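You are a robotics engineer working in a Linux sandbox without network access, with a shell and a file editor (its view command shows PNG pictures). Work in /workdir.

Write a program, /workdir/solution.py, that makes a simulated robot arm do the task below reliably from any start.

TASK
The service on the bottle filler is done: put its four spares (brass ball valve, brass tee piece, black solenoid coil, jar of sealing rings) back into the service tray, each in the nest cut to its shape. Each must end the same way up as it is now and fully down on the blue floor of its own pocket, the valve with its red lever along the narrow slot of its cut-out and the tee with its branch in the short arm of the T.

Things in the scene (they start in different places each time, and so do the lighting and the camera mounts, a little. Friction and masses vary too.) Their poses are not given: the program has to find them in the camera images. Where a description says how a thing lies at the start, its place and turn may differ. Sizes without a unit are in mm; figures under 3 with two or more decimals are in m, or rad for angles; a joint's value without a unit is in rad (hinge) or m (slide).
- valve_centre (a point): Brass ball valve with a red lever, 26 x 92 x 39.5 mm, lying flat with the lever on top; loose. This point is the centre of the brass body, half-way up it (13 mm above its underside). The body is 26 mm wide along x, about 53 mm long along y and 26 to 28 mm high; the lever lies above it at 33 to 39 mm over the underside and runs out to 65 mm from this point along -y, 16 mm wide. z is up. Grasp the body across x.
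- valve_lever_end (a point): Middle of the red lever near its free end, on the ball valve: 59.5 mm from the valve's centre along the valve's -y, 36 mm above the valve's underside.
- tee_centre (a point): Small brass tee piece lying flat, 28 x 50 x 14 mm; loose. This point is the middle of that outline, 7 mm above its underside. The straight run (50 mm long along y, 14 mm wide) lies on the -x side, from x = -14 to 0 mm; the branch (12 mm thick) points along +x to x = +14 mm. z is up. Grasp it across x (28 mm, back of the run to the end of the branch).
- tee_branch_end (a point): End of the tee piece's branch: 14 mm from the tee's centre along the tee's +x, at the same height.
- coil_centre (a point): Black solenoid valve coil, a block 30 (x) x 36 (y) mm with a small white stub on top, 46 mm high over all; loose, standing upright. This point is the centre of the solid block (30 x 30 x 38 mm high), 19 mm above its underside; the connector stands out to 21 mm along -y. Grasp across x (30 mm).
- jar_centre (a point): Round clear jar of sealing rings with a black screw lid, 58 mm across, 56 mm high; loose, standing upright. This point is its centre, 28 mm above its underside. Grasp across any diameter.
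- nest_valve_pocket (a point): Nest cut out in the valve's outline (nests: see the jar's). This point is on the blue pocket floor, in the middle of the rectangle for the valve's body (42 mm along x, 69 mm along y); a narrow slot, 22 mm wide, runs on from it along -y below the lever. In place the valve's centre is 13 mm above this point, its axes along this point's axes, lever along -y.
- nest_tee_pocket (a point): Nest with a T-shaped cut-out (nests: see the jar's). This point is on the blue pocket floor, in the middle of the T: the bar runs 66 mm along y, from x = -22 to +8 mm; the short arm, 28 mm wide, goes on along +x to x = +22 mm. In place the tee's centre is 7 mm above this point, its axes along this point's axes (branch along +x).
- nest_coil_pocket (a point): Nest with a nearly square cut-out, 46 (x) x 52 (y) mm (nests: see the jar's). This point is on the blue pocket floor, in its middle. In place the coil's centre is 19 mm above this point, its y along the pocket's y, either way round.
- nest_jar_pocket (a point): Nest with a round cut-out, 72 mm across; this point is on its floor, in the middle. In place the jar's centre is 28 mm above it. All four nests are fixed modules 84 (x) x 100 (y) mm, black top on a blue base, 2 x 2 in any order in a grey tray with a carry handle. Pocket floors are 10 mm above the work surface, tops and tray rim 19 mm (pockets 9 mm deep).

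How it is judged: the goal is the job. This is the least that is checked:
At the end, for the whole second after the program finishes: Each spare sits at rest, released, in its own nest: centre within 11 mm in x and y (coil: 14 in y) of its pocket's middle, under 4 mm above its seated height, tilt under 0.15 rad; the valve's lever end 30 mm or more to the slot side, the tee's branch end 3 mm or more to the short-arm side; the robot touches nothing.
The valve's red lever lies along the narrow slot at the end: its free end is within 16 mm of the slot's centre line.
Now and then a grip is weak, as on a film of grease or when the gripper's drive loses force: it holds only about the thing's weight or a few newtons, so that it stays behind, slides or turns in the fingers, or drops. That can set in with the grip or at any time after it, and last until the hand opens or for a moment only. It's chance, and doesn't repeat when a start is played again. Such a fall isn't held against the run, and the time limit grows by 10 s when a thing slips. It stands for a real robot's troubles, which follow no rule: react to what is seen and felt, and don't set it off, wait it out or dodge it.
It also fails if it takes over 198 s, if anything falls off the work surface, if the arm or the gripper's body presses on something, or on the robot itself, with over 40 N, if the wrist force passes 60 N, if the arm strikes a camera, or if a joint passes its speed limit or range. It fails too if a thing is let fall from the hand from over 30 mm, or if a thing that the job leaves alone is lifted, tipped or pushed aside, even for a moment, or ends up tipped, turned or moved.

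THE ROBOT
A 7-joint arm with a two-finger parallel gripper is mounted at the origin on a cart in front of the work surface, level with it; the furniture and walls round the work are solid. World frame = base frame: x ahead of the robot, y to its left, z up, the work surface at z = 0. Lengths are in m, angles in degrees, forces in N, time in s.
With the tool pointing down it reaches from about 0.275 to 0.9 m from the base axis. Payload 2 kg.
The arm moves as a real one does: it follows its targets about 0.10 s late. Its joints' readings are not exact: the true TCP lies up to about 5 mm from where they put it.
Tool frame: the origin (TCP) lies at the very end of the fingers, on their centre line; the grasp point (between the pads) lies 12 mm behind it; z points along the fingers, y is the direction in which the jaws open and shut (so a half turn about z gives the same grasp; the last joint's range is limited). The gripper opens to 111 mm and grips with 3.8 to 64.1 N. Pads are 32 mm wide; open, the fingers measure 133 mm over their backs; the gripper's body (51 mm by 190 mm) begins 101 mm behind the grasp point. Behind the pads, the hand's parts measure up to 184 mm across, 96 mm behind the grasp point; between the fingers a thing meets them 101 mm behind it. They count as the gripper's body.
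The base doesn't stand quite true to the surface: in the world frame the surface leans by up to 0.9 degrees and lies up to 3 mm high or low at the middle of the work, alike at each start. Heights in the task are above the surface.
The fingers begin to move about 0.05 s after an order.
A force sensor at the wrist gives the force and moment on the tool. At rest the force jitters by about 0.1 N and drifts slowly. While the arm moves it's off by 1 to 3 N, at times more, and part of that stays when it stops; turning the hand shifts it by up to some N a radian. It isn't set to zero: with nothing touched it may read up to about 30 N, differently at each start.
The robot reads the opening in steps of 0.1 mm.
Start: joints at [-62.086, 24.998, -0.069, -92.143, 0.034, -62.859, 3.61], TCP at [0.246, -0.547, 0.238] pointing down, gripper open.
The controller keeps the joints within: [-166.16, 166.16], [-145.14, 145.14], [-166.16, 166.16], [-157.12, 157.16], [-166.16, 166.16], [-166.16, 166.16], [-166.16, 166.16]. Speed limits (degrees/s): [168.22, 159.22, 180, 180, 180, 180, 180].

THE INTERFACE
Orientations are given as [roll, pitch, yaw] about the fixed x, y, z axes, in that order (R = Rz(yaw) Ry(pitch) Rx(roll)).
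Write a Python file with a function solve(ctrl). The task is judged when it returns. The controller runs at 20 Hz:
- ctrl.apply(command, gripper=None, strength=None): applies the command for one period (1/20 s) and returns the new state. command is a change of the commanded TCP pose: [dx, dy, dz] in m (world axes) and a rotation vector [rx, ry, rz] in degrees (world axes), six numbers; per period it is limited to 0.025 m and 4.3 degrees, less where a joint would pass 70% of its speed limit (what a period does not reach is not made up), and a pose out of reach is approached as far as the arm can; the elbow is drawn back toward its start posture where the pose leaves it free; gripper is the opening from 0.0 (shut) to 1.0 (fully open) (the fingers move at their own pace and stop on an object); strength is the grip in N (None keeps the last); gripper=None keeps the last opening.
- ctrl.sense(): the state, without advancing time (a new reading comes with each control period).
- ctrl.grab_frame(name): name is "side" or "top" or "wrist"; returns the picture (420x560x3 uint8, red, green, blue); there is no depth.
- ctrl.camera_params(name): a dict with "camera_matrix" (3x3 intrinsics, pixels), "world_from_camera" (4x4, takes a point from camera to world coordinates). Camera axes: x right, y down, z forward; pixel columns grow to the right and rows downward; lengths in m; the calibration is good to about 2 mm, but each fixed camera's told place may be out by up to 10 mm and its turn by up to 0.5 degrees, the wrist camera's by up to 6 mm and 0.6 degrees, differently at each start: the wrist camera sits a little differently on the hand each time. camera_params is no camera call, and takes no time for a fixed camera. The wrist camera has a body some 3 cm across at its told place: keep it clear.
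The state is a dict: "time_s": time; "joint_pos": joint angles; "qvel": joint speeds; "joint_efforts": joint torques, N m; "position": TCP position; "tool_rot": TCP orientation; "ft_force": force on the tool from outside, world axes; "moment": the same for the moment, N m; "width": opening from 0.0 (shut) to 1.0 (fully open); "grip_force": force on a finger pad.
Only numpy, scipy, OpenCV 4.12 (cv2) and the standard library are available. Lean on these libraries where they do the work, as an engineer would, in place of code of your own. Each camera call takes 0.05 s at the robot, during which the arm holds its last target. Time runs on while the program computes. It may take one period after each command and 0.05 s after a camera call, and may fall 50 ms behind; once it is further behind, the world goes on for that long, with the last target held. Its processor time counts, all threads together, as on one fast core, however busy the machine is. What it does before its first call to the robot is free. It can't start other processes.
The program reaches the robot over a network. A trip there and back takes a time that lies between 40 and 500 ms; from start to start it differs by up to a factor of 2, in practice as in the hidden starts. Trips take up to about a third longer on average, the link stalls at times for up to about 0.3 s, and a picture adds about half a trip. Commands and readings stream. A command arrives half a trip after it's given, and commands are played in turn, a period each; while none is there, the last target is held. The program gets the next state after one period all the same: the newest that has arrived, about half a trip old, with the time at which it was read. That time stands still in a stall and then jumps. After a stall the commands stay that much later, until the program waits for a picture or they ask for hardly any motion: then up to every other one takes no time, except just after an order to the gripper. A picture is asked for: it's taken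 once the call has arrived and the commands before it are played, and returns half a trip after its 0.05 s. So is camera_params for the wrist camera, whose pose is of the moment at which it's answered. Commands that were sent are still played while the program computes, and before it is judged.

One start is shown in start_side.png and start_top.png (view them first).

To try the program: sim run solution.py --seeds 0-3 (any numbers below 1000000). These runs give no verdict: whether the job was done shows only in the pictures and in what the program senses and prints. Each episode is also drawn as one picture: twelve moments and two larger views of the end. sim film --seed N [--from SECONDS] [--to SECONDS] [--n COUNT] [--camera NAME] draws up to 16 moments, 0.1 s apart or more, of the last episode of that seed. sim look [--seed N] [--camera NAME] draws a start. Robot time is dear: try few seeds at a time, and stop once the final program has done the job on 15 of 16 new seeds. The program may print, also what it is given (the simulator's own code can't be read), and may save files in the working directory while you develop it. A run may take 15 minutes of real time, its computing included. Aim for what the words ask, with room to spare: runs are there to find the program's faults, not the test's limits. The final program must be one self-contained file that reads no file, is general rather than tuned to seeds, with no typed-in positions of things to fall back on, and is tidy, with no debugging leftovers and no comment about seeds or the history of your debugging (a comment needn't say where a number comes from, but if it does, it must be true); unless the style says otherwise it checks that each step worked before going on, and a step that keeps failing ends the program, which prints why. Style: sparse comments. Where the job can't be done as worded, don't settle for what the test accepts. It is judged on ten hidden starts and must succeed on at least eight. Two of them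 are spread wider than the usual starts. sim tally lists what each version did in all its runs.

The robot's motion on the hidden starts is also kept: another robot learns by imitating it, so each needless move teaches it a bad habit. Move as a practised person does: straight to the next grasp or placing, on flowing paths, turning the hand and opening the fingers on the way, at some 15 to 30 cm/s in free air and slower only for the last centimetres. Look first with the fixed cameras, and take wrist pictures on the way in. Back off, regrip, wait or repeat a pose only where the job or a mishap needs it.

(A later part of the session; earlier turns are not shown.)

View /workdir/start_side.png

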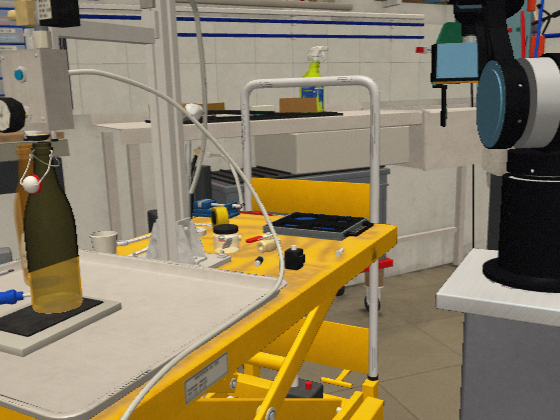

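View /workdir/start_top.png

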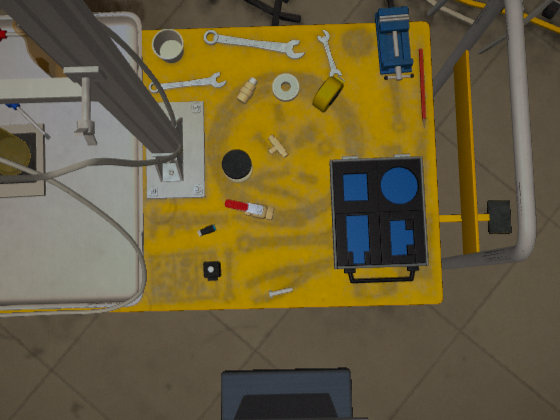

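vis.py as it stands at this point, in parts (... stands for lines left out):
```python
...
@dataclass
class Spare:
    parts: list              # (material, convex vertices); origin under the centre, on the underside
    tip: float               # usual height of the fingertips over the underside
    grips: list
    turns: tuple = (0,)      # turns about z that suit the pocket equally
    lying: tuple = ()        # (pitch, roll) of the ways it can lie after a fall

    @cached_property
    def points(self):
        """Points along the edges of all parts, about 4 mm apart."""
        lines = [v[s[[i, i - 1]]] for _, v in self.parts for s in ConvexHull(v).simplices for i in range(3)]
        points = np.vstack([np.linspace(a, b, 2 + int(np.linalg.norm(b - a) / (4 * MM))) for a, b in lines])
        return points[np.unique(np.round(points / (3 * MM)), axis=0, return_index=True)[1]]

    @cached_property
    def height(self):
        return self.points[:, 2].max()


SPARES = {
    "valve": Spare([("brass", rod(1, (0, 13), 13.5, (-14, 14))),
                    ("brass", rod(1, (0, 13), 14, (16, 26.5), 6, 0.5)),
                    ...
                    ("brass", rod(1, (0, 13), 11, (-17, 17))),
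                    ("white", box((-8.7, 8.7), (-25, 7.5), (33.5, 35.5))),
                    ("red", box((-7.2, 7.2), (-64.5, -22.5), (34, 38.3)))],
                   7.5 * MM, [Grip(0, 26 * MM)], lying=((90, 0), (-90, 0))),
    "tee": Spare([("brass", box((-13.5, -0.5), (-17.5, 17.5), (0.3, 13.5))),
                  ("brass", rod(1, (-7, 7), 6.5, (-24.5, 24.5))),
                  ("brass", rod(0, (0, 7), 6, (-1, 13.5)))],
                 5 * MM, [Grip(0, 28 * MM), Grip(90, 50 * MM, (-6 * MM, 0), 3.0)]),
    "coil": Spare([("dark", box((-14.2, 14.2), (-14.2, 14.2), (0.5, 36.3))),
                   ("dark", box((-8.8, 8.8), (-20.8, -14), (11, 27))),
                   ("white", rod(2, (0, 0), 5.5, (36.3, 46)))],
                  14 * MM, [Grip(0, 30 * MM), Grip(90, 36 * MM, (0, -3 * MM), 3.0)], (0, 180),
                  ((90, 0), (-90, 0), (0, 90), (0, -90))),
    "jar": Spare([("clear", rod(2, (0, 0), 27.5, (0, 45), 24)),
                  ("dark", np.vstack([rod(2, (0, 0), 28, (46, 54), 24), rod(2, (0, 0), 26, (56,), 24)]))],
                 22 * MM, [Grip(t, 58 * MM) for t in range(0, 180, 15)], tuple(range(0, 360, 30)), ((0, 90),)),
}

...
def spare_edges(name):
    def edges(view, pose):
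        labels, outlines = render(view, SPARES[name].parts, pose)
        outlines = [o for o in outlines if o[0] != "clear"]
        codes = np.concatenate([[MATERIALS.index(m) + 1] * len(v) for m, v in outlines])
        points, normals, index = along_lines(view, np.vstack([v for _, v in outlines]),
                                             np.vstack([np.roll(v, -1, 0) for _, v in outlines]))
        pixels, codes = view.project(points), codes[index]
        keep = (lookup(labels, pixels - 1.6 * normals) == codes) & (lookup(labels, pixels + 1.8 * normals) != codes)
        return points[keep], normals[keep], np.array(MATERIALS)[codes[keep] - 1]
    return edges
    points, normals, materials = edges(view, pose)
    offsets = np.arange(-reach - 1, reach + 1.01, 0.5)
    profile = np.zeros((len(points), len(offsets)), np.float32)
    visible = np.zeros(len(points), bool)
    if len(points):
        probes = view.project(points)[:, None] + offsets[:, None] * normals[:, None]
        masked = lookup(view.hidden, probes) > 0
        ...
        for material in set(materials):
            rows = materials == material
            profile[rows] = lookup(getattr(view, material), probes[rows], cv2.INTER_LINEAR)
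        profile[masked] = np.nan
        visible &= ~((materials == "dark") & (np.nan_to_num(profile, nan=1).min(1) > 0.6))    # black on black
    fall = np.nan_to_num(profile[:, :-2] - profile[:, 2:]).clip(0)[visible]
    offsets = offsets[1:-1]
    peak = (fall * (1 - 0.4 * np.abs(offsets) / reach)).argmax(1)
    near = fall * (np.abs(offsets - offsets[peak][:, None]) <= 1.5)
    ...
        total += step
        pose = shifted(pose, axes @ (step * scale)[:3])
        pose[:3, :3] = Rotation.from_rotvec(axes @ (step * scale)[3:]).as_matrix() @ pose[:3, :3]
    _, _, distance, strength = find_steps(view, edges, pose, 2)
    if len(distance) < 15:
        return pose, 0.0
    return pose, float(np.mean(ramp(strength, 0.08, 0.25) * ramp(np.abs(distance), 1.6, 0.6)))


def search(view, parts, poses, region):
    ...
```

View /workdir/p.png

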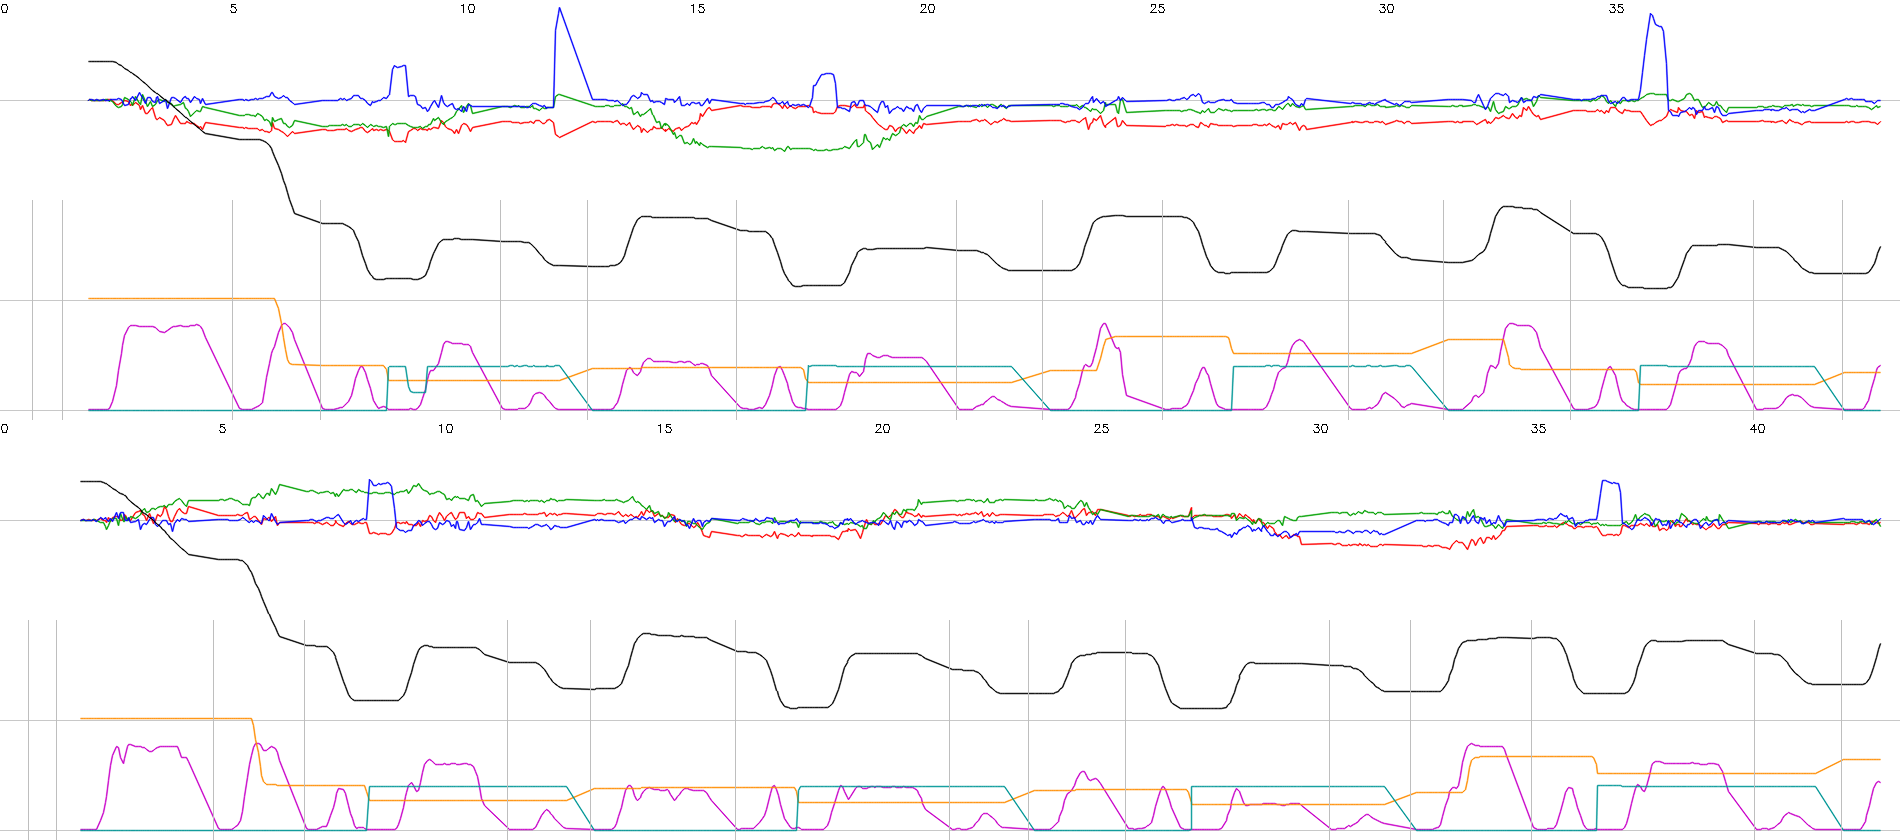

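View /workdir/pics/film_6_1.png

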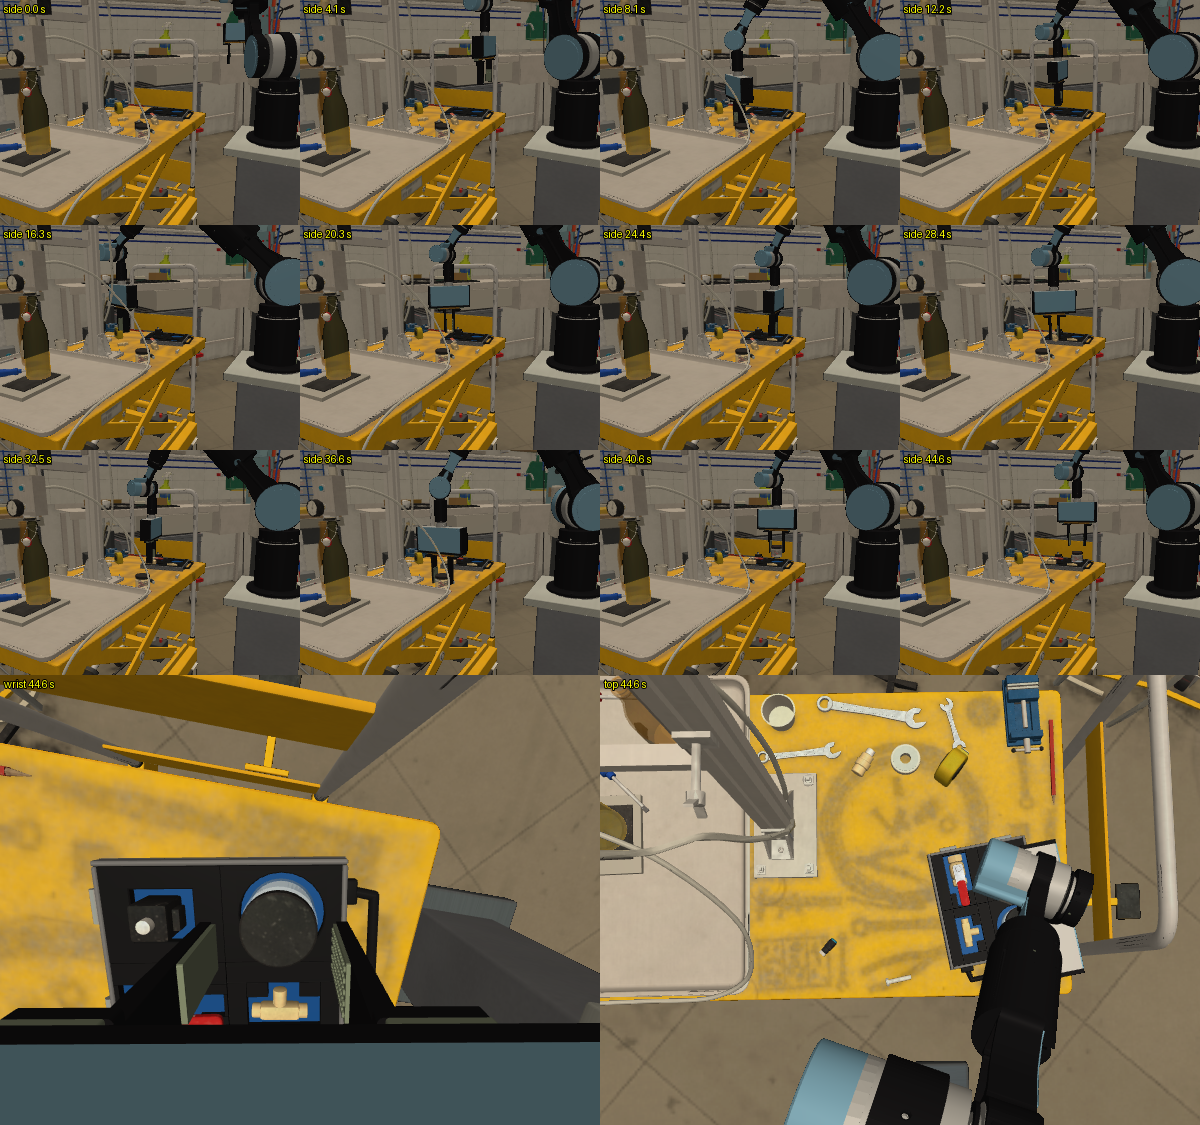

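```bash
cd /workdir; python3 - <<'E'
s=open('vis.py').read()
s=s.replace('''        outlines = [o for o in outlines if o[0] != "clear"]\n''','')
s=s.replace('''    @cached_property
    def shade(self):''','''    @cached_property
    def clear(self):
        r, _, b = self.rgb
        return ramp(np.minimum(r, b) / self.level, 0.15, 0.75) * 1.5

    @cached_property
    def shade(self):''')
s=s.replace("keep = (lookup(labels, pixels - 1.6 * normals) == codes) & (lookup(labels, pixels + 1.8 * normals) != codes)",
"""beyond = lookup(labels, pixels + 1.8 * normals)
        keep = (lookup(labels, pixels - 1.6 * normals) == codes) & (beyond != codes)""")
a=s.index("        profile[masked] = np.nan");b=s.index("    offsets = offsets[1:-1]")
s=s[:a]+'''        # Black on black counts only where a shaded face stands out.
        faint = (materials == "dark") & (np.where(masked, 1, profile).min(1) > 0.6)
        profile = np.where(masked, np.nan, np.where(faint[:, None], lookup(view.shade, probes, cv2.INTER_LINEAR), profile))
    fall = np.nan_to_num(profile[:, :-2] - profile[:, 2:]).clip(0)
    visible &= ~faint | (fall.max(1) > 0.2)
    fall = fall[visible]
'''+s[b:]
s=s.replace("    visible = np.zeros(len(points), bool)\n","    visible, faint = np.zeros((2, len(points)), bool)\n")
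s=s.replace('''    _, _, distance, strength = find_steps(view, edges, pose, 2)
    if len(distance) < 15:
        return pose, 0.0
    return pose, float(np.mean(ramp(strength, 0.08, 0.25) * ramp(np.abs(distance), 1.6, 0.6)))
''','''    votes = agreement(view, edges, pose)
    return pose, float(votes.mean()) if len(votes) >= 15 else 0.0


def agreement(view, edges, pose):
    _, _, distance, strength = find_steps(view, edges, pose, 2)
    return ramp(strength, 0.08, 0.25) * ramp(np.abs(distance), 1.6, 0.6)
''')
s=s.replace('''    tip: float               # usual height of the fingertips over the underside
''','''    tip: float               # usual height of the fingertips over the underside
    highest_tip: float
''')
s=s.replace("7.5 * MM, [Grip","7.5 * MM, 13 * MM, [Grip").replace(" 5 * MM, [Grip"," 5 * MM, 10 * MM, [Grip").replace("14 * MM, [Grip","14 * MM, 27 * MM, [Grip").replace("22 * MM, [Grip","22 * MM, 40 * MM, [Grip")
open('vis.py','w').write(s)

s=open('rest.py').read()
a=s.index("    def fit_fingers");b=s.index("    def best(self, start")
s=s[:a]+'''    def fit_fingers(self, plan):
        """Choose the opening and the exact spot that keep the fingers off the neighbours; returns a cost."""
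        highest = transform(self.pose, self.spare.points)[:, 2].min() + self.spare.highest_tip
        highest += PAD * abs(np.sin(np.radians(plan.pitch))) / 2 + 3 * MM * (tilt(self.pose) > 5)
        slides = (0, -6, 6, -13, 13) if self.name == "valve" else (0, -6, 6)
        best = None
        for gap, slide in product((7.5, 4.5, 3), slides):
            plan.opening, plan.slide, plan.lift = plan.grip.width + 2 * gap * MM, slide * MM, 0.0
            q, _ = plan.grasp(self.pose)
            needs = [max(TIP_CLEARANCE - self.scene.gap(self.relief, finger_points(q, plan.opening, m * MM)), 0)
                     for m in (6, 2, -1)]
            # The widest berth that still leaves the pads enough to hold, else as low as the fingers can go.
            squeeze = next((i for i, need in enumerate(needs) if q[2] + need <= highest), 2)
            lift = max(needs[squeeze] - 1.5 * MM * (q[2] + needs[squeeze] > highest), 0)
            cost = ((7.5 - gap) / 5 + abs(slide) / 6 + 100 * lift + 1.5 * squeeze ** 1.5
                    + 2000 * max(q[2] + lift - highest, 0))
            if best is None or cost < best[0]:
                best = cost, plan.opening, plan.slide, lift
            if best[0] < 0.6:
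                break
        cost, plan.opening, plan.slide, plan.lift = best
        return cost

'''+s[b:]
s=s.replace('''        rest_force = np.array(self.state["ft_force"])
''','')
s=s.replace('''            if np.linalg.norm(self.state["ft_force"] - rest_force) > BUMP:
                self.back_off(path[:i])
                return False
''','''            if np.linalg.norm(self.state["position"] - corners[0, :3]) > 4 * MM:
                load = self.state["ft_force"] - self.free_force
                if np.linalg.norm(load) > BUMP:
                    self.back_off(path[:i])
                    return False
                self.free_force = self.free_force + 0.1 * load
''')
s=s.replace('''        camera = ctrl.camera_params("wrist")''','''        self.free_force = np.array(self.state["ft_force"])
        camera = ctrl.camera_params("wrist")''')
s=s.replace("BUMP = 15.0","BUMP = 13.0")
s=s.replace('''        return np.linalg.inv(view.tool) @ pose

''','''        # Distance is the least certain thing in a picture, and a spare does not slide upward.
        middle = np.array([0, 0, spare.height / 3])
        ceiling = transform(view.tool @ held, middle)[2] + 0.5 * MM
        if transform(pose, middle)[2] > ceiling:
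            pose = along_sight(view, pose, ceiling - transform(pose, middle)[2])
        return np.linalg.inv(view.tool) @ pose

''')
s=s.replace("(2, 1, 2, 0, 2, 0), axes, reaches=(5, 3, 2))","(2, 1, 4, 0, 2, 0), axes, reaches=(6, 4, 3, 2))")
a=s.index("    def find_again");b=s.index("    def withdraw")
s=s[:a]+'''    def look_at(self, spot):
        """Open the hand high over a spot and take a picture."""
        arm, scene = self.arm, self.scene
        wide = grown(scene.relief(), 14 * MM)
        up = at_height(arm.q, cruise_height(scene, wide, arm.q, arm.q, hand_outline(STROKE)) + 20 * MM)
        goals, costs = [], []
        for turn, dx, dy in product((0, -45, 45), (0, -0.05, 0.05), (0, -0.05)):
            yaw = arm.q[3] + turn
            goals.append(np.r_[spot[:2] + (dx, dy) - 0.03 * frame(yaw=yaw)[:2, 0], 0.11, yaw, 0])
            costs.append(abs(turn) / 45 + 20 * np.hypot(dx, dy))
        paths = np.array([np.vstack([arm.q, np.linspace(up, goal, 10)]) for goal in goals])
        goal = goals[np.argmin(costs + path_risk(scene, wide, arm.joints, paths))]
        arm.move([(at_height(up, 0.085), LIFT), (goal, FAST)], STROKE)
        return arm.look()

    def find_again(self, name):
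        scene = self.scene
        spot = scene.poses[name][:3, 3]
        for _ in range(3):
            view = self.look_at(spot)
            pose = scene.locate(view, name, spot)
            if pose is None:
                top = self.clear_top_view()
                pose = scene.locate_far(top, name)
            elif np.linalg.norm(pose[:2, 3] - spot[:2]) < 0.09:
                scene.poses[name] = pose
                return
            spot = pose[:3, 3]
        raise Failure(f"the {name} is lost")

    def clear_top_view(self):
        arm = self.arm
        aside = np.r_[ROUND_HANDLE, np.clip(arm.q[3], -150, 70), 0]
        arm.move([(np.r_[0.45, -0.08, 0.16, (arm.q[3] + aside[3]) / 2, 0], FAST), (aside, FAST)])
        top = arm.top_view()
        arm.move([(np.r_[0.45, -0.08, 0.16, aside[3:]], FAST)])
        return top

    def review(self):
        """A fall onto the tray may have knocked the others: look at them again."""
        view = self.look_at(self.scene.tray[:3, 3])
        for name, pose in self.scene.poses.items():
            pose, support = fit(view, spare_edges(name), pose, (4, 4, 0, 0, 0, 6))
            if support < 0.6 or not self.seated(name, pose):
                self.find_again(name)
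                if not self.seated(name, self.scene.poses[name]):
                    self.todo.append(name)

'''+s[b:]
s=s.replace('''    def order(self, names, start):''','''    def locate(self, view, name, spot):
        """Find a spare that has fallen near the spot, in whatever way it has come to rest."""
        spare, relief, found = SPARES[name], self.relief(without=name, clutter=False), []
        for other, pose in self.poses.items():
            if other != name:
                view.hidden = view.hidden | np.uint8(render(view, SPARES[other].parts, pose)[0] > 0)
        middle = np.r_[spot[:2], self.surface(spot) + FLOOR]
        for pitch, roll in ((0, 0), *spare.lying):
            lying = frame(pitch=pitch, roll=roll)
            lying[2, 3] = -transform(lying, spare.points)[:, 2].min()
            yaws = (0,) if name == "jar" and roll == 0 else range(0, 360, 15)
            hits = search(view, spare.parts, [frame(middle, yaw) @ lying for yaw in yaws], disc(view, middle, 0.13))
            near = [search(view, spare.parts, [pose], disc(view, pose[:3, 3], 0.02)) for _, pose in hits]
            for _, pose in sorted(sum(near, []), key=lambda h: -h[0])[:8 if name == "coil" else 4]:
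                found += self.come_to_rest(view, name, pose, relief)
            if found and max(f[0] for f in found) > 0.72:
                break
        score, pose = max(found, key=lambda f: f[0], default=(0, None))
        return pose if score > 0.45 else None

    def come_to_rest(self, view, name, pose, relief):
        """Scored poses near this one in which the spare stands on something: level, or propped up."""
        points, edges, results = SPARES[name].points, spare_edges(name), []
        shrunk = cv2.erode(relief, np.ones((3, 3), np.uint8))
        turn = 0 if name == "jar" and tilt(pose) < 1 else 10

        def score(pose):
            votes = agreement(view, edges, pose)
            return votes.sum() / (0.75 * len(votes) + 0.25 * len(edges(view, pose)[0]) + 5)

        for level in (0, FLOOR, RIM):
            low = transform(pose, points)[:, 2].min() - self.surface(pose[:3, 3])
            flat, _ = fit(view, edges, along_sight(view, pose, level - low), (6, 6, 0, 0, 0, turn))
            placed = transform(flat, points)
            if self.gap(shrunk, placed) > -2.5 * MM and self.gap(relief, placed) < 2.5 * MM:
                results.append((score(flat), flat))
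        if height_at(grown(relief, 40 * MM), pose[:3, 3]) > 0:
            for freedom in ((6, 6, 5, 12, 12, turn), (3, 3, 2, 8, 8, turn), (2, 2, 0, 0, 0, 0)):
                pose, _ = fit(view, edges, pose, freedom)
                for _ in range(3):
                    pose = along_sight(view, pose, -0.7 * self.gap(shrunk, transform(pose, points)))
            results.append((score(pose) - 0.06, pose))
        return results

    def locate_far(self, top, name):
        for other, pose in self.poses.items():
            if other != name:
                top.hidden |= cv2.dilate(np.uint8(render(top, SPARES[other].parts, pose)[0] > 0), np.ones((9, 9), np.uint8))
        poses = [frame((*self.tray[:2, 3], 0.01), yaw, pitch, roll) for yaw in range(0, 360, 20)
                 for pitch, roll in ((0, 0), *SPARES[name].lying)]
        return search(top, SPARES[name].parts, poses, work_area(top))[0][1]

    def order(self, names, start):''')
s=s.replace('''class Scene:''','''def along_sight(view, pose, dz):
    """The pose moved up by dz along the camera's line of sight."""
    sight = pose[:3, 3] + 0.015 * pose[:3, 2] - view.pose[:3, 3]
    return shifted(pose, sight * dz / sight[2])


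class Scene:''')
open('rest.py','w').write(s)
E
sh mk.sh; python3 tp.py 26 27; cat > dims2.py <<'E'
from solution import *
import pickle,glob,sys
np.set_printoptions(precision=3,suppress=True,linewidth=200)
B={'coil':(lambda p:[("dark",box((-p[0],p[0]),(-p[1],p[1]),(p[8],p[2]))),("dark",box((-p[3],p[3]),(-p[4],-14),(p[5],p[6]))),("white",rod(2,(0,0),p[7],(p[2],p[9])))],[14.2,14.2,36.3,8.8,20.8,11,27,5.5,.5,46]),
'jar':(lambda p:[("clear",rod(2,(0,0),p[4],(p[5],45),24)),("dark",np.vstack([rod(2,(0,0),p[0],(p[1],p[2]),24),rod(2,(0,0),p[3],(56,),24)]))],[28,46,54,26,27.5,0]),
'valve':(lambda p:[("brass", rod(1,(0,p[15]),p[0],(-p[1],p[1]))),("brass",rod(1,(0,p[15]),p[2],(p[3],p[4]),6,.5)),("brass",rod(1,(0,p[15]),p[17],(-p[16],-p[3]),6,.5)),("brass",rod(1,(0,p[15]),p[5],(-17,17))),("white",box((p[14]-p[6],p[14]+p[6]),(-25,p[7]),(p[8]-2,p[8]))),("red",box((p[14]-p[9],p[14]+p[9]),(-p[10],-p[11]),(p[12],p[13])))],[13.5,14,14,16,26.5,11,8.7,7.5,35.5,7.2,64.5,22.5,34,38.3,0,13,26.5,14]),
'tee':(lambda p:[("brass",box((-7-p[0],-7+p[0]),(-p[1],p[1]),(7-p[0],7+p[0]))),("brass",rod(1,(-7,7),p[2],(-p[3],p[3]))),("brass",rod(0,(0,7),p[4],(-1,p[5])))],[6.5,17.5,6.5,24.5,6,13.5])}
D={n:[] for n in B}
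for f in glob.glob('d/run_*.pkl'):
    L=pickle.load(open(f,'rb'));K=L['cam_wrist']['camera_matrix']
    for i,fn,n,vp,tool,p0,p1,s in L['fits']:
        if fn in('confirm','transfer') and s>.55 and tilt(p1)<1: D[n].append((View(L['frames'][i][1],K,vp,tool,L['frames'][i][2]['width']*STROKE),p1))
n=sys.argv[1];b,p=B[n]
def sc(p):
    SPARES[n].parts=b(p);o=[]
    for v,q in D[n]:
        q,s=fit(v,spare_edges(n),q,(5,5,0,0,0,8),reaches=(3,2));_,_,d,st=find_steps(v,spare_edges(n),q,3);o.append((np.mean(np.minimum(d*d,2)),s))
    return np.mean(o,0)
p=np.array(p,float);best=sc(p);print(n,len(D[n]),best)
for step in (1,.5,.25):
    for i in range(len(p)):
        for sg in (1,-1):
            while True:
                q=p.copy();q[i]+=sg*step;s=sc(q)
                if s[0]<best[0]-.003:p,best=q,s
                else:break
print(n,p,best);sc(p)
print(n,'dz',[round(float(fit(v,spare_edges(n),q,(3,3,5,0,0,5),reaches=(3,2,2))[0][2,3]-q[2,3])*1e3,1) for v,q in D[n]])
E
sim run dev.py --seeds 2-5 | tee out.txt; python3 show.py $(awk '/ log /{print $2}' out.txt) | grep -v settle_coil
```

View /workdir/m.png

```text
29: | j y-15>-10 p0 c3.8 g8 s0 l0 z40 0.11s | t0 y49>5 p-5 c2.6 g7 s0 l0 z38 0.05s | c0 y37>5 p0 c1.5 g8 s0 l0 z41 0.05s | v0 y-132>5 p0 c9.5 g8 s13 l0 z41 0.20s
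seed 2: ran (44.68 s, 0.95 s of it while the program computed)
  peaks (forces smoothed over 0.04 s; joint_speed as a share of its limit): {'wrist_N': 10.66, 'joint_speed': 0.48}
  printed:
    valve: in its nest
    coil: in its nest
    tee: in its nest
    jar: in its nest
    log 375704
seed 3: ran (45.33 s, 0.86 s of it while the program computed)
  peaks (forces smoothed over 0.04 s; joint_speed as a share of its limit): {'wrist_N': 8.33, 'joint_speed': 0.32}
  printed:
    jar: in its nest
    tee: in its nest
    valve: in its nest
    coil: in its nest
    log 390561
seed 4: ran (44.23 s, 1.0 s of it while the program computed)
  peaks (forces smoothed over 0.04 s; joint_speed as a share of its limit): {'wrist_N': 19.9, 'joint_speed': 0.5}
  printed:
    jar: in its nest
    valve: in its nest
    coil: in its nest
    tee: in its nest
    log 389107
seed 5: ran (47.9 s, 2.87 s of it while the program computed)
  peaks (forces smoothed over 0.04 s; joint_speed as a share of its limit): {'wrist_N': 6.65, 'joint_speed': 0.35}
  printed:
    valve: not seen to be seated
    valve: in its nest
    jar: in its nest
    tee: in its nest
    coil: in its nest
    log 363350
seed 2 drawn, picture: /workdir/pics/film_10_2.png
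seed 3 drawn, picture: /workdir/pics/film_10_3.png
seed 4 drawn, picture: /workdir/pics/film_10_4.png
seed 5 drawn, picture: /workdir/pics/film_10_5.png
4 run
== 375704
    plan valve turn 0 yaw 185 pitch 0 place -10 cost 8.6 open 41.0 slide 0 lift 0.0 (0.05s)
 2 t5.0 come_in tray n1 sup 0.98 d[-10.7  -4.7   0.1] yaw0.0 tilt0.9 at[ 530.8 -178.3    3.1] w111.0 gf0.0 qv0.6
    plan valve turn 0 yaw 185 pitch 0 place -10 cost 6.0 open 41.0 slide 0 lift 0.0 (0.04s)
 3 t7.4 confirm valve n1 sup 0.85 d[ 4.2 -3.3  0. ] yaw0.3 tilt0.0 at[438.5 157.5   3.1] w41.0 gf0.0 qv0.3
 4 t12.9 in_hand valve n2 sup 0.83 d[ 1.2 -0.3  0.2] yaw-0.0 tilt0.5 at[ 585.8 -229.8   45.8] w25.5 gf21.9 qv0.4
 4 t12.9 refine_tray tray n2 sup 1.00 d[2.  2.7 2.8] yaw0.2 tilt0.8 at[ 532.8 -175.6    5.9] w25.5 gf21.9 qv0.4
 5 t14.7 transfer valve n1 sup 0.73 d[-1.  -0.4  0. ] yaw0.0 tilt0.0 at[ 584.9 -227.5   16.4] w38.0 gf0.0 qv0.1
    plan coil turn 0 yaw -92 pitch 0 place -9 cost 3.1 open 45.0 slide 0 lift 0.0 (0.05s)
 6 t17.3 confirm coil n5 sup 0.90 d[-1.3 -0.5  0. ] yaw-1.2 tilt0.0 at[684.3 -67.1   5.7] w44.9 gf0.0 qv0.4
 7 t21.7 in_hand coil n2 sup 0.87 d[-1.  -0.  -4.5] yaw-0.0 tilt0.3 at[ 476.1 -208.3   49.4] w29.9 gf21.9 qv0.2
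 7 t21.7 refine_tray tray n2 sup 0.98 d[-1.3 -1.8 -2.1] yaw-0.1 tilt0.8 at[ 531.6 -177.4    3.7] w29.9 gf21.9 qv0.2
 8 t23.6 transfer coil n1 sup 0.87 d[-0.3  0.1  0. ] yaw-1.9 tilt0.0 at[ 475.  -210.5   12.8] w42.0 gf0.0 qv0.1
    plan tee turn 0 yaw 145 pitch 0 place -10 cost 6.2 open 43.0 slide 0 lift 0.0 (0.04s)
 9 t27.3 confirm tee n1 sup 0.93 d[ 2.3 -3.5  0. ] yaw-0.2 tilt0.0 at[514.8 214.5   4.4] w43.0 gf0.0 qv0.7
 10 t32.3 in_hand tee n2 sup 0.98 d[ 0.3 -0.  -0.3] yaw0.0 tilt2.9 at[ 490.2 -127.2   44.1] w27.6 gf22.0 qv0.5
 10 t32.3 refine_tray tray n2 sup 0.96 d[-0.2  1.   0.6] yaw-0.1 tilt0.8 at[ 531.3 -176.4    4.4] w27.6 gf22.0 qv0.5
 11 t34.1 transfer tee n1 sup 0.96 d[ 0.4 -3.2  0. ] yaw-4.3 tilt0.0 at[ 489.5 -129.8   14. ] w40.0 gf0.0 qv0.3
    plan jar turn 120 yaw 30 pitch 0 place -10 cost 2.2 open 73.0 slide 0 lift 0.0 (0.06s)
 12 t36.4 confirm jar n1 sup 0.99 d[-0.6 -2.3  0. ] yaw0.0 tilt0.0 at[619.2  42.3   5.2] w73.0 gf0.0 qv0.3
 13 t40.2 in_hand jar n2 sup 0.97 d[ 0.5 -0.5 -0.8] yaw0.0 tilt0.3 at[ 588.6 -142.    46.1] w56.7 gf22.0 qv0.5
 13 t40.2 refine_tray tray n2 sup 0.96 d[ 0.4  0.7 -0. ] yaw0.2 tilt0.8 at[ 531.7 -175.7    4.4] w56.7 gf22.0 qv0.5
 14 t42.1 transfer jar n1 sup 0.94 d[ 0.1 -1.1  0. ] yaw1.9 tilt0.0 at[ 588.1 -143.6   15.3] w70.0 gf0.0 qv0.0
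== 390561
    plan jar turn 75 yaw -15 pitch 0 place -13 cost 3.6 open 73.0 slide 0 lift 0.0 (0.06s)
 2 t5.3 come_in tray n1 sup 1.00 d[-3.9  6.1  1. ] yaw-0.3 tilt0.5 at[ 529.5 -205.4    4. ] w111.0 gf0.0 qv0.5
    plan jar turn 75 yaw -15 pitch 0 place -13 cost 1.7 open 73.0 slide 0 lift 0.0 (0.06s)
 3 t7.2 confirm jar n1 sup 1.00 d[-0.5 -2.   0. ] yaw0.0 tilt0.0 at[591.8 -15.    5.6] w73.0 gf0.0 qv0.1
 4 t11.5 in_hand jar n2 sup 0.95 d[ 0.3 -0.2 -3.6] yaw-0.0 tilt0.3 at[ 581.4 -245.6   48.7] w56.6 gf22.0 qv0.2
 4 t11.5 refine_tray tray n2 sup 0.98 d[ 0.4  0.8 -0.3] yaw0.1 tilt0.8 at[ 529.9 -204.6    3.7] w56.6 gf22.0 qv0.2
 5 t13.5 transfer jar n1 sup 0.93 d[ 0.4 -0.6  0. ] yaw0.3 tilt0.0 at[ 581.5 -245.8   14.3] w70.0 gf0.0 qv0.1
    plan tee turn 0 yaw 65 pitch 0 place 2 cost 5.5 open 43.0 slide 0 lift 0.0 (0.04s)
 6 t16.7 confirm tee n1 sup 0.92 d[ 1.4 -0.8  0. ] yaw0.5 tilt0.0 at[558.3  85.5   5.5] w43.0 gf0.0 qv0.1
 7 t21.0 in_hand tee n2 sup 0.97 d[-1.   0.2 -0.2] yaw0.0 tilt0.7 at[ 578.  -160.8   44.9] w27.5 gf22.0 qv0.1
 7 t21.0 refine_tray tray n2 sup 0.96 d[ 1.   1.9 -0. ] yaw0.1 tilt0.8 at[ 530.8 -202.7    3.7] w27.5 gf22.0 qv0.1
 8 t22.9 transfer tee n1 sup 0.96 d[ 0.1 -3.2  0. ] yaw-4.7 tilt0.0 at[ 579.6 -162.3   14.6] w40.0 gf0.0 qv0.1
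    plan valve turn 0 yaw -17 pitch 0 place 2 cost 2.7 open 41.0 slide 0 lift 0.0 (0.04s)
 9 t25.6 confirm valve n1 sup 0.83 d[ 0.4 -2.9  0. ] yaw-0.4 tilt0.0 at[481.6 126.1   4.6] w41.0 gf0.0 qv0.1
 10 t29.9 in_hand valve n2 sup 0.81 d[-0.3 -0.3 -0.1] yaw-0.0 tilt1.5 at[ 490.7 -160.5   44.9] w25.5 gf22.0 qv0.2
 10 t29.9 refine_tray tray n2 sup 0.98 d[-0.2  0.7 -0.6] yaw0.1 tilt0.8 at[ 530.6 -202.1    3.1] w25.5 gf22.0 qv0.2
 11 t32.0 transfer valve n1 sup 0.72 d[-2.5 -1.   0. ] yaw-1.8 tilt0.0 at[ 487.6 -162.4   12.7] w38.0 gf0.0 qv0.1
    plan coil turn 0 yaw -46 pitch 5 place 2 cost 6.8 open 45.0 slide 0 lift 0.0 (0.09s)
 12 t35.0 confirm coil n5 sup 0.98 d[ 1.5 -3.4  0. ] yaw-0.8 tilt0.0 at[391.8 205.8   3.7] w44.9 gf0.0 qv0.2
 13 t40.7 in_hand coil n2 sup 0.98 d[-2.6 -0.2  1.7] yaw-0.0 tilt0.9 at[ 479.  -245.5   40.8] w29.9 gf21.9 qv0.2
 13 t40.7 refine_tray tray n2 sup 0.93 d[-1.2 -3.1  0.5] yaw-0.2 tilt0.8 at[ 529.4 -205.1    3.6] w29.9 gf21.9 qv0.2
 14 t42.7 transfer coil n1 sup 0.88 d[ 0.4 -0.5  0. ] yaw-0.5 tilt0.0 at[ 480.9 -249.1   12.8] w42.0 gf0.0 qv0.2
== 389107
    plan jar turn 75 yaw -15 pitch 0 place -25 cost 3.8 open 73.0 slide 0 lift 0.0 (0.08s)
 2 t5.9 come_in tray n1 sup 1.00 d[ 5.7 -8.7  2.1] yaw0.1 tilt0.8 at[ 568.4 -186.1    5.1] w111.0 gf0.0 qv0.4
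    plan jar turn 75 yaw -15 pitch 0 place -25 cost 2.0 open 73.0 slide 0 lift 0.0 (0.06s)
 3 t7.9 confirm jar n1 sup 0.99 d[-0.1 -0.6  0. ] yaw0.0 tilt0.0 at[463.1  39.8   4.6] w73.0 gf0.0 qv0.2
 4 t12.4 in_hand jar n2 sup 0.97 d[-1.7 -0.1  1.7] yaw-0.0 tilt0.1 at[ 510.7 -217.8   43.1] w56.3 gf22.0 qv0.1
 4 t12.4 refine_tray tray n2 sup 0.95 d[ 0.7  1.  -0.5] yaw0.2 tilt0.8 at[ 569.1 -185.1    4.6] w56.3 gf22.0 qv0.1
 5 t14.5 transfer jar n1 sup 0.93 d[ 0.3 -0.8  0. ] yaw-0.2 tilt0.0 at[ 513.  -218.9   13.7] w70.0 gf0.0 qv0.0
    plan valve turn 0 yaw -101 pitch 0 place -10 cost 3.7 open 41.0 slide 0 lift 0.0 (0.05s)
 6 t17.5 confirm valve n1 sup 0.87 d[0.6 1.8 0. ] yaw-0.1 tilt0.0 at[532.5 101.1   5.8] w41.0 gf0.0 qv0.3
 7 t22.4 in_hand valve n2 sup 0.72 d[-0.6 -0.1  2.8] yaw0.0 tilt0.6 at[ 621.8 -235.9   44.3] w25.4 gf21.9 qv0.3
 7 t22.4 refine_tray tray n2 sup 0.93 d[ 0.2 -0.3 -0.4] yaw0.1 tilt0.8 at[ 569.2 -185.4    4.2] w25.4 gf21.9 qv0.3
 8 t24.4 transfer valve n1 sup 0.70 d[-0.3  0.2  0. ] yaw0.8 tilt0.0 at[ 621.8 -236.8   14.7] w38.0 gf0.0 qv0.0
    plan coil turn 0 yaw -81 pitch 0 place -10 cost 2.6 open 45.0 slide 0 lift 0.0 (0.04s)
 9 t27.1 confirm coil n5 sup 0.97 d[-0.7 -1.9  0. ] yaw-0.9 tilt0.0 at[647.2  16.7   7.1] w44.9 gf0.0 qv0.1
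 10 t31.2 in_hand coil n2 sup 0.77 d[ -2.    0.8 -13.6] yaw-0.0 tilt4.7 at[ 525.2 -135.5   57.4] w29.9 gf21.9 qv0.3
 10 t31.2 refine_tray tray n2 sup 0.98 d[-1.1  1.5 -2.7] yaw-0.0 tilt0.8 at[ 568.2 -184.     1.5] w29.9 gf21.9 qv0.3
 11 t33.3 transfer coil n1 sup 0.83 d[ 2.3 -0.   0. ] yaw-0.0 tilt0.0 at[ 528.2 -134.2   11.1] w42.0 gf0.0 qv0.2
    plan tee turn 0 yaw 20 pitch 0 place -10 cost 1.4 open 43.0 slide 0 lift 0.0 (0.04s)
 12 t35.9 confirm tee n1 sup 0.91 d[ 0.  -0.2  0. ] yaw0.4 tilt0.0 at[673.9 -36.9   7.2] w43.0 gf0.0 qv0.6
 13 t39.8 in_hand tee n2 sup 0.98 d[-0.2  0.   0.3] yaw0.0 tilt1.3 at[ 624.6 -150.6   42.1] w27.5 gf22.0 qv0.2
 13 t39.8 refine_tray tray n2 sup 0.92 d[ 0.7 -0.5  2.5] yaw-0.1 tilt0.8 at[ 568.9 -184.5    4. ] w27.5 gf22.0 qv0.2
 14 t41.8 transfer tee n1 sup 0.94 d[-0.1 -2.5  0. ] yaw-3.8 tilt0.0 at[ 625.1 -154.1   14.9] w40.0 gf0.0 qv0.1
== 363350
    plan valve turn 0 yaw -56 pitch 0 place -5 cost 5.1 open 41.0 slide 0 lift 0.0 (0.06s)
 2 t5.3 come_in tray n1 sup 0.99 d[-1.4 -2.9  2. ] yaw0.0 tilt0.6 at[ 527.4 -188.8    5. ] w111.0 gf0.0 qv0.5
    plan valve turn 0 yaw -56 pitch 0 place -5 cost 3.7 open 41.0 slide 0 lift 0.0 (0.04s)
 3 t7.6 confirm valve n1 sup 0.85 d[-0.2 -0.3  0. ] yaw-0.6 tilt0.0 at[509.1 178.1   6.2] w41.0 gf0.0 qv0.3
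 4 t12.6 in_hand valve n2 sup 0.69 d[-1.9 -0.7  2.9] yaw0.0 tilt1.2 at[ 483.2 -225.5   43. ] w25.5 gf22.0 qv0.3
 4 t12.6 refine_tray tray n2 sup 0.96 d[-0.4  1.5 -2.8] yaw0.3 tilt0.8 at[ 527.  -187.3    2.2] w25.5 gf22.0 qv0.3
 5 t14.4 transfer valve n1 sup 0.58 d[-0.4 -0.4  0. ] yaw-0.7 tilt0.0 at[ 483.9 -226.1   11.5] w38.0 gf0.0 qv0.3
 6 t16.2 come_to_rest valve n72 sup 0.79 d[-0.4  0.2 -3. ] yaw-0.0 tilt1.7 at[ 484.1 -225.8    9.5] w110.9 gf0.0 qv0.3
    plan jar turn 90 yaw -0 pitch 0 place -5 cost 2.3 open 73.0 slide 0 lift 0.0 (0.10s)
 7 t20.3 confirm jar n1 sup 0.99 d[-0.7 -1.3  0. ] yaw0.0 tilt0.0 at[600.7 -50.8   6.6] w73.0 gf0.0 qv0.2
 8 t24.0 in_hand jar n2 sup 0.97 d[ 0.2 -0.3  1.6] yaw0.0 tilt0.2 at[ 481.7 -141.    40.8] w56.8 gf22.0 qv0.2
 8 t24.0 refine_tray tray n2 sup 0.96 d[ 0.1 -0.9  1.5] yaw-0.2 tilt0.8 at[ 527.1 -188.1    3.7] w56.8 gf22.0 qv0.2
 9 t25.9 transfer jar n1 sup 0.94 d[-0.2 -0.5  0. ] yaw0.9 tilt0.0 at[ 480.9 -142.3   13.3] w70.0 gf0.0 qv0.2
    plan tee turn 0 yaw -2 pitch 0 place -185 cost 4.9 open 43.0 slide 0 lift 0.0 (0.04s)
 10 t28.2 confirm tee n1 sup 0.92 d[-0.  -0.5  0. ] yaw0.2 tilt0.0 at[565.8  22.7   6.4] w43.0 gf0.0 qv0.2
 11 t33.6 in_hand tee n2 sup 0.96 d[-0.5 -0.4 -0.2] yaw-0.0 tilt1.0 at[ 574.7 -235.    45.9] w27.5 gf22.0 qv0.5
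 11 t33.6 refine_tray tray n2 sup 0.96 d[2.7 0.2 1.3] yaw-0.1 tilt0.8 at[ 529.8 -187.9    5. ] w27.5 gf22.0 qv0.5
 12 t35.4 transfer tee n1 sup 0.95 d[-1.5 -0.5  0. ] yaw-0.2 tilt0.0 at[ 574.2 -234.9   15.4] w40.0 gf0.0 qv0.2
    plan coil turn 0 yaw -23 pitch 15 place -5 cost 5.3 open 45.0 slide 0 lift 0.0 (0.04s)
 13 t39.2 confirm coil n5 sup 0.96 d[-0.9 -1.2  0. ] yaw-1.4 tilt0.0 at[669.1  57.3   8. ] w44.9 gf0.0 qv0.2
 14 t43.3 in_hand coil n2 sup 0.90 d[-0.6 -0.1  0.1] yaw0.0 tilt0.2 at[ 583.  -150.2   45.8] w29.9 gf21.9 qv0.1
 14 t43.3 refine_tray tray n2 sup 0.88 d[-1.8  0.5 -1.3] yaw0.0 tilt0.8 at[ 528.  -187.4    3.6] w29.9 gf21.9 qv0.1
 15 t45.3 transfer coil n1 sup 0.89 d[-1.9  0.   0. ] yaw-1.4 tilt0.0 at[ 579.6 -150.1   14.5] w42.0 gf0.0 qv0.0
```

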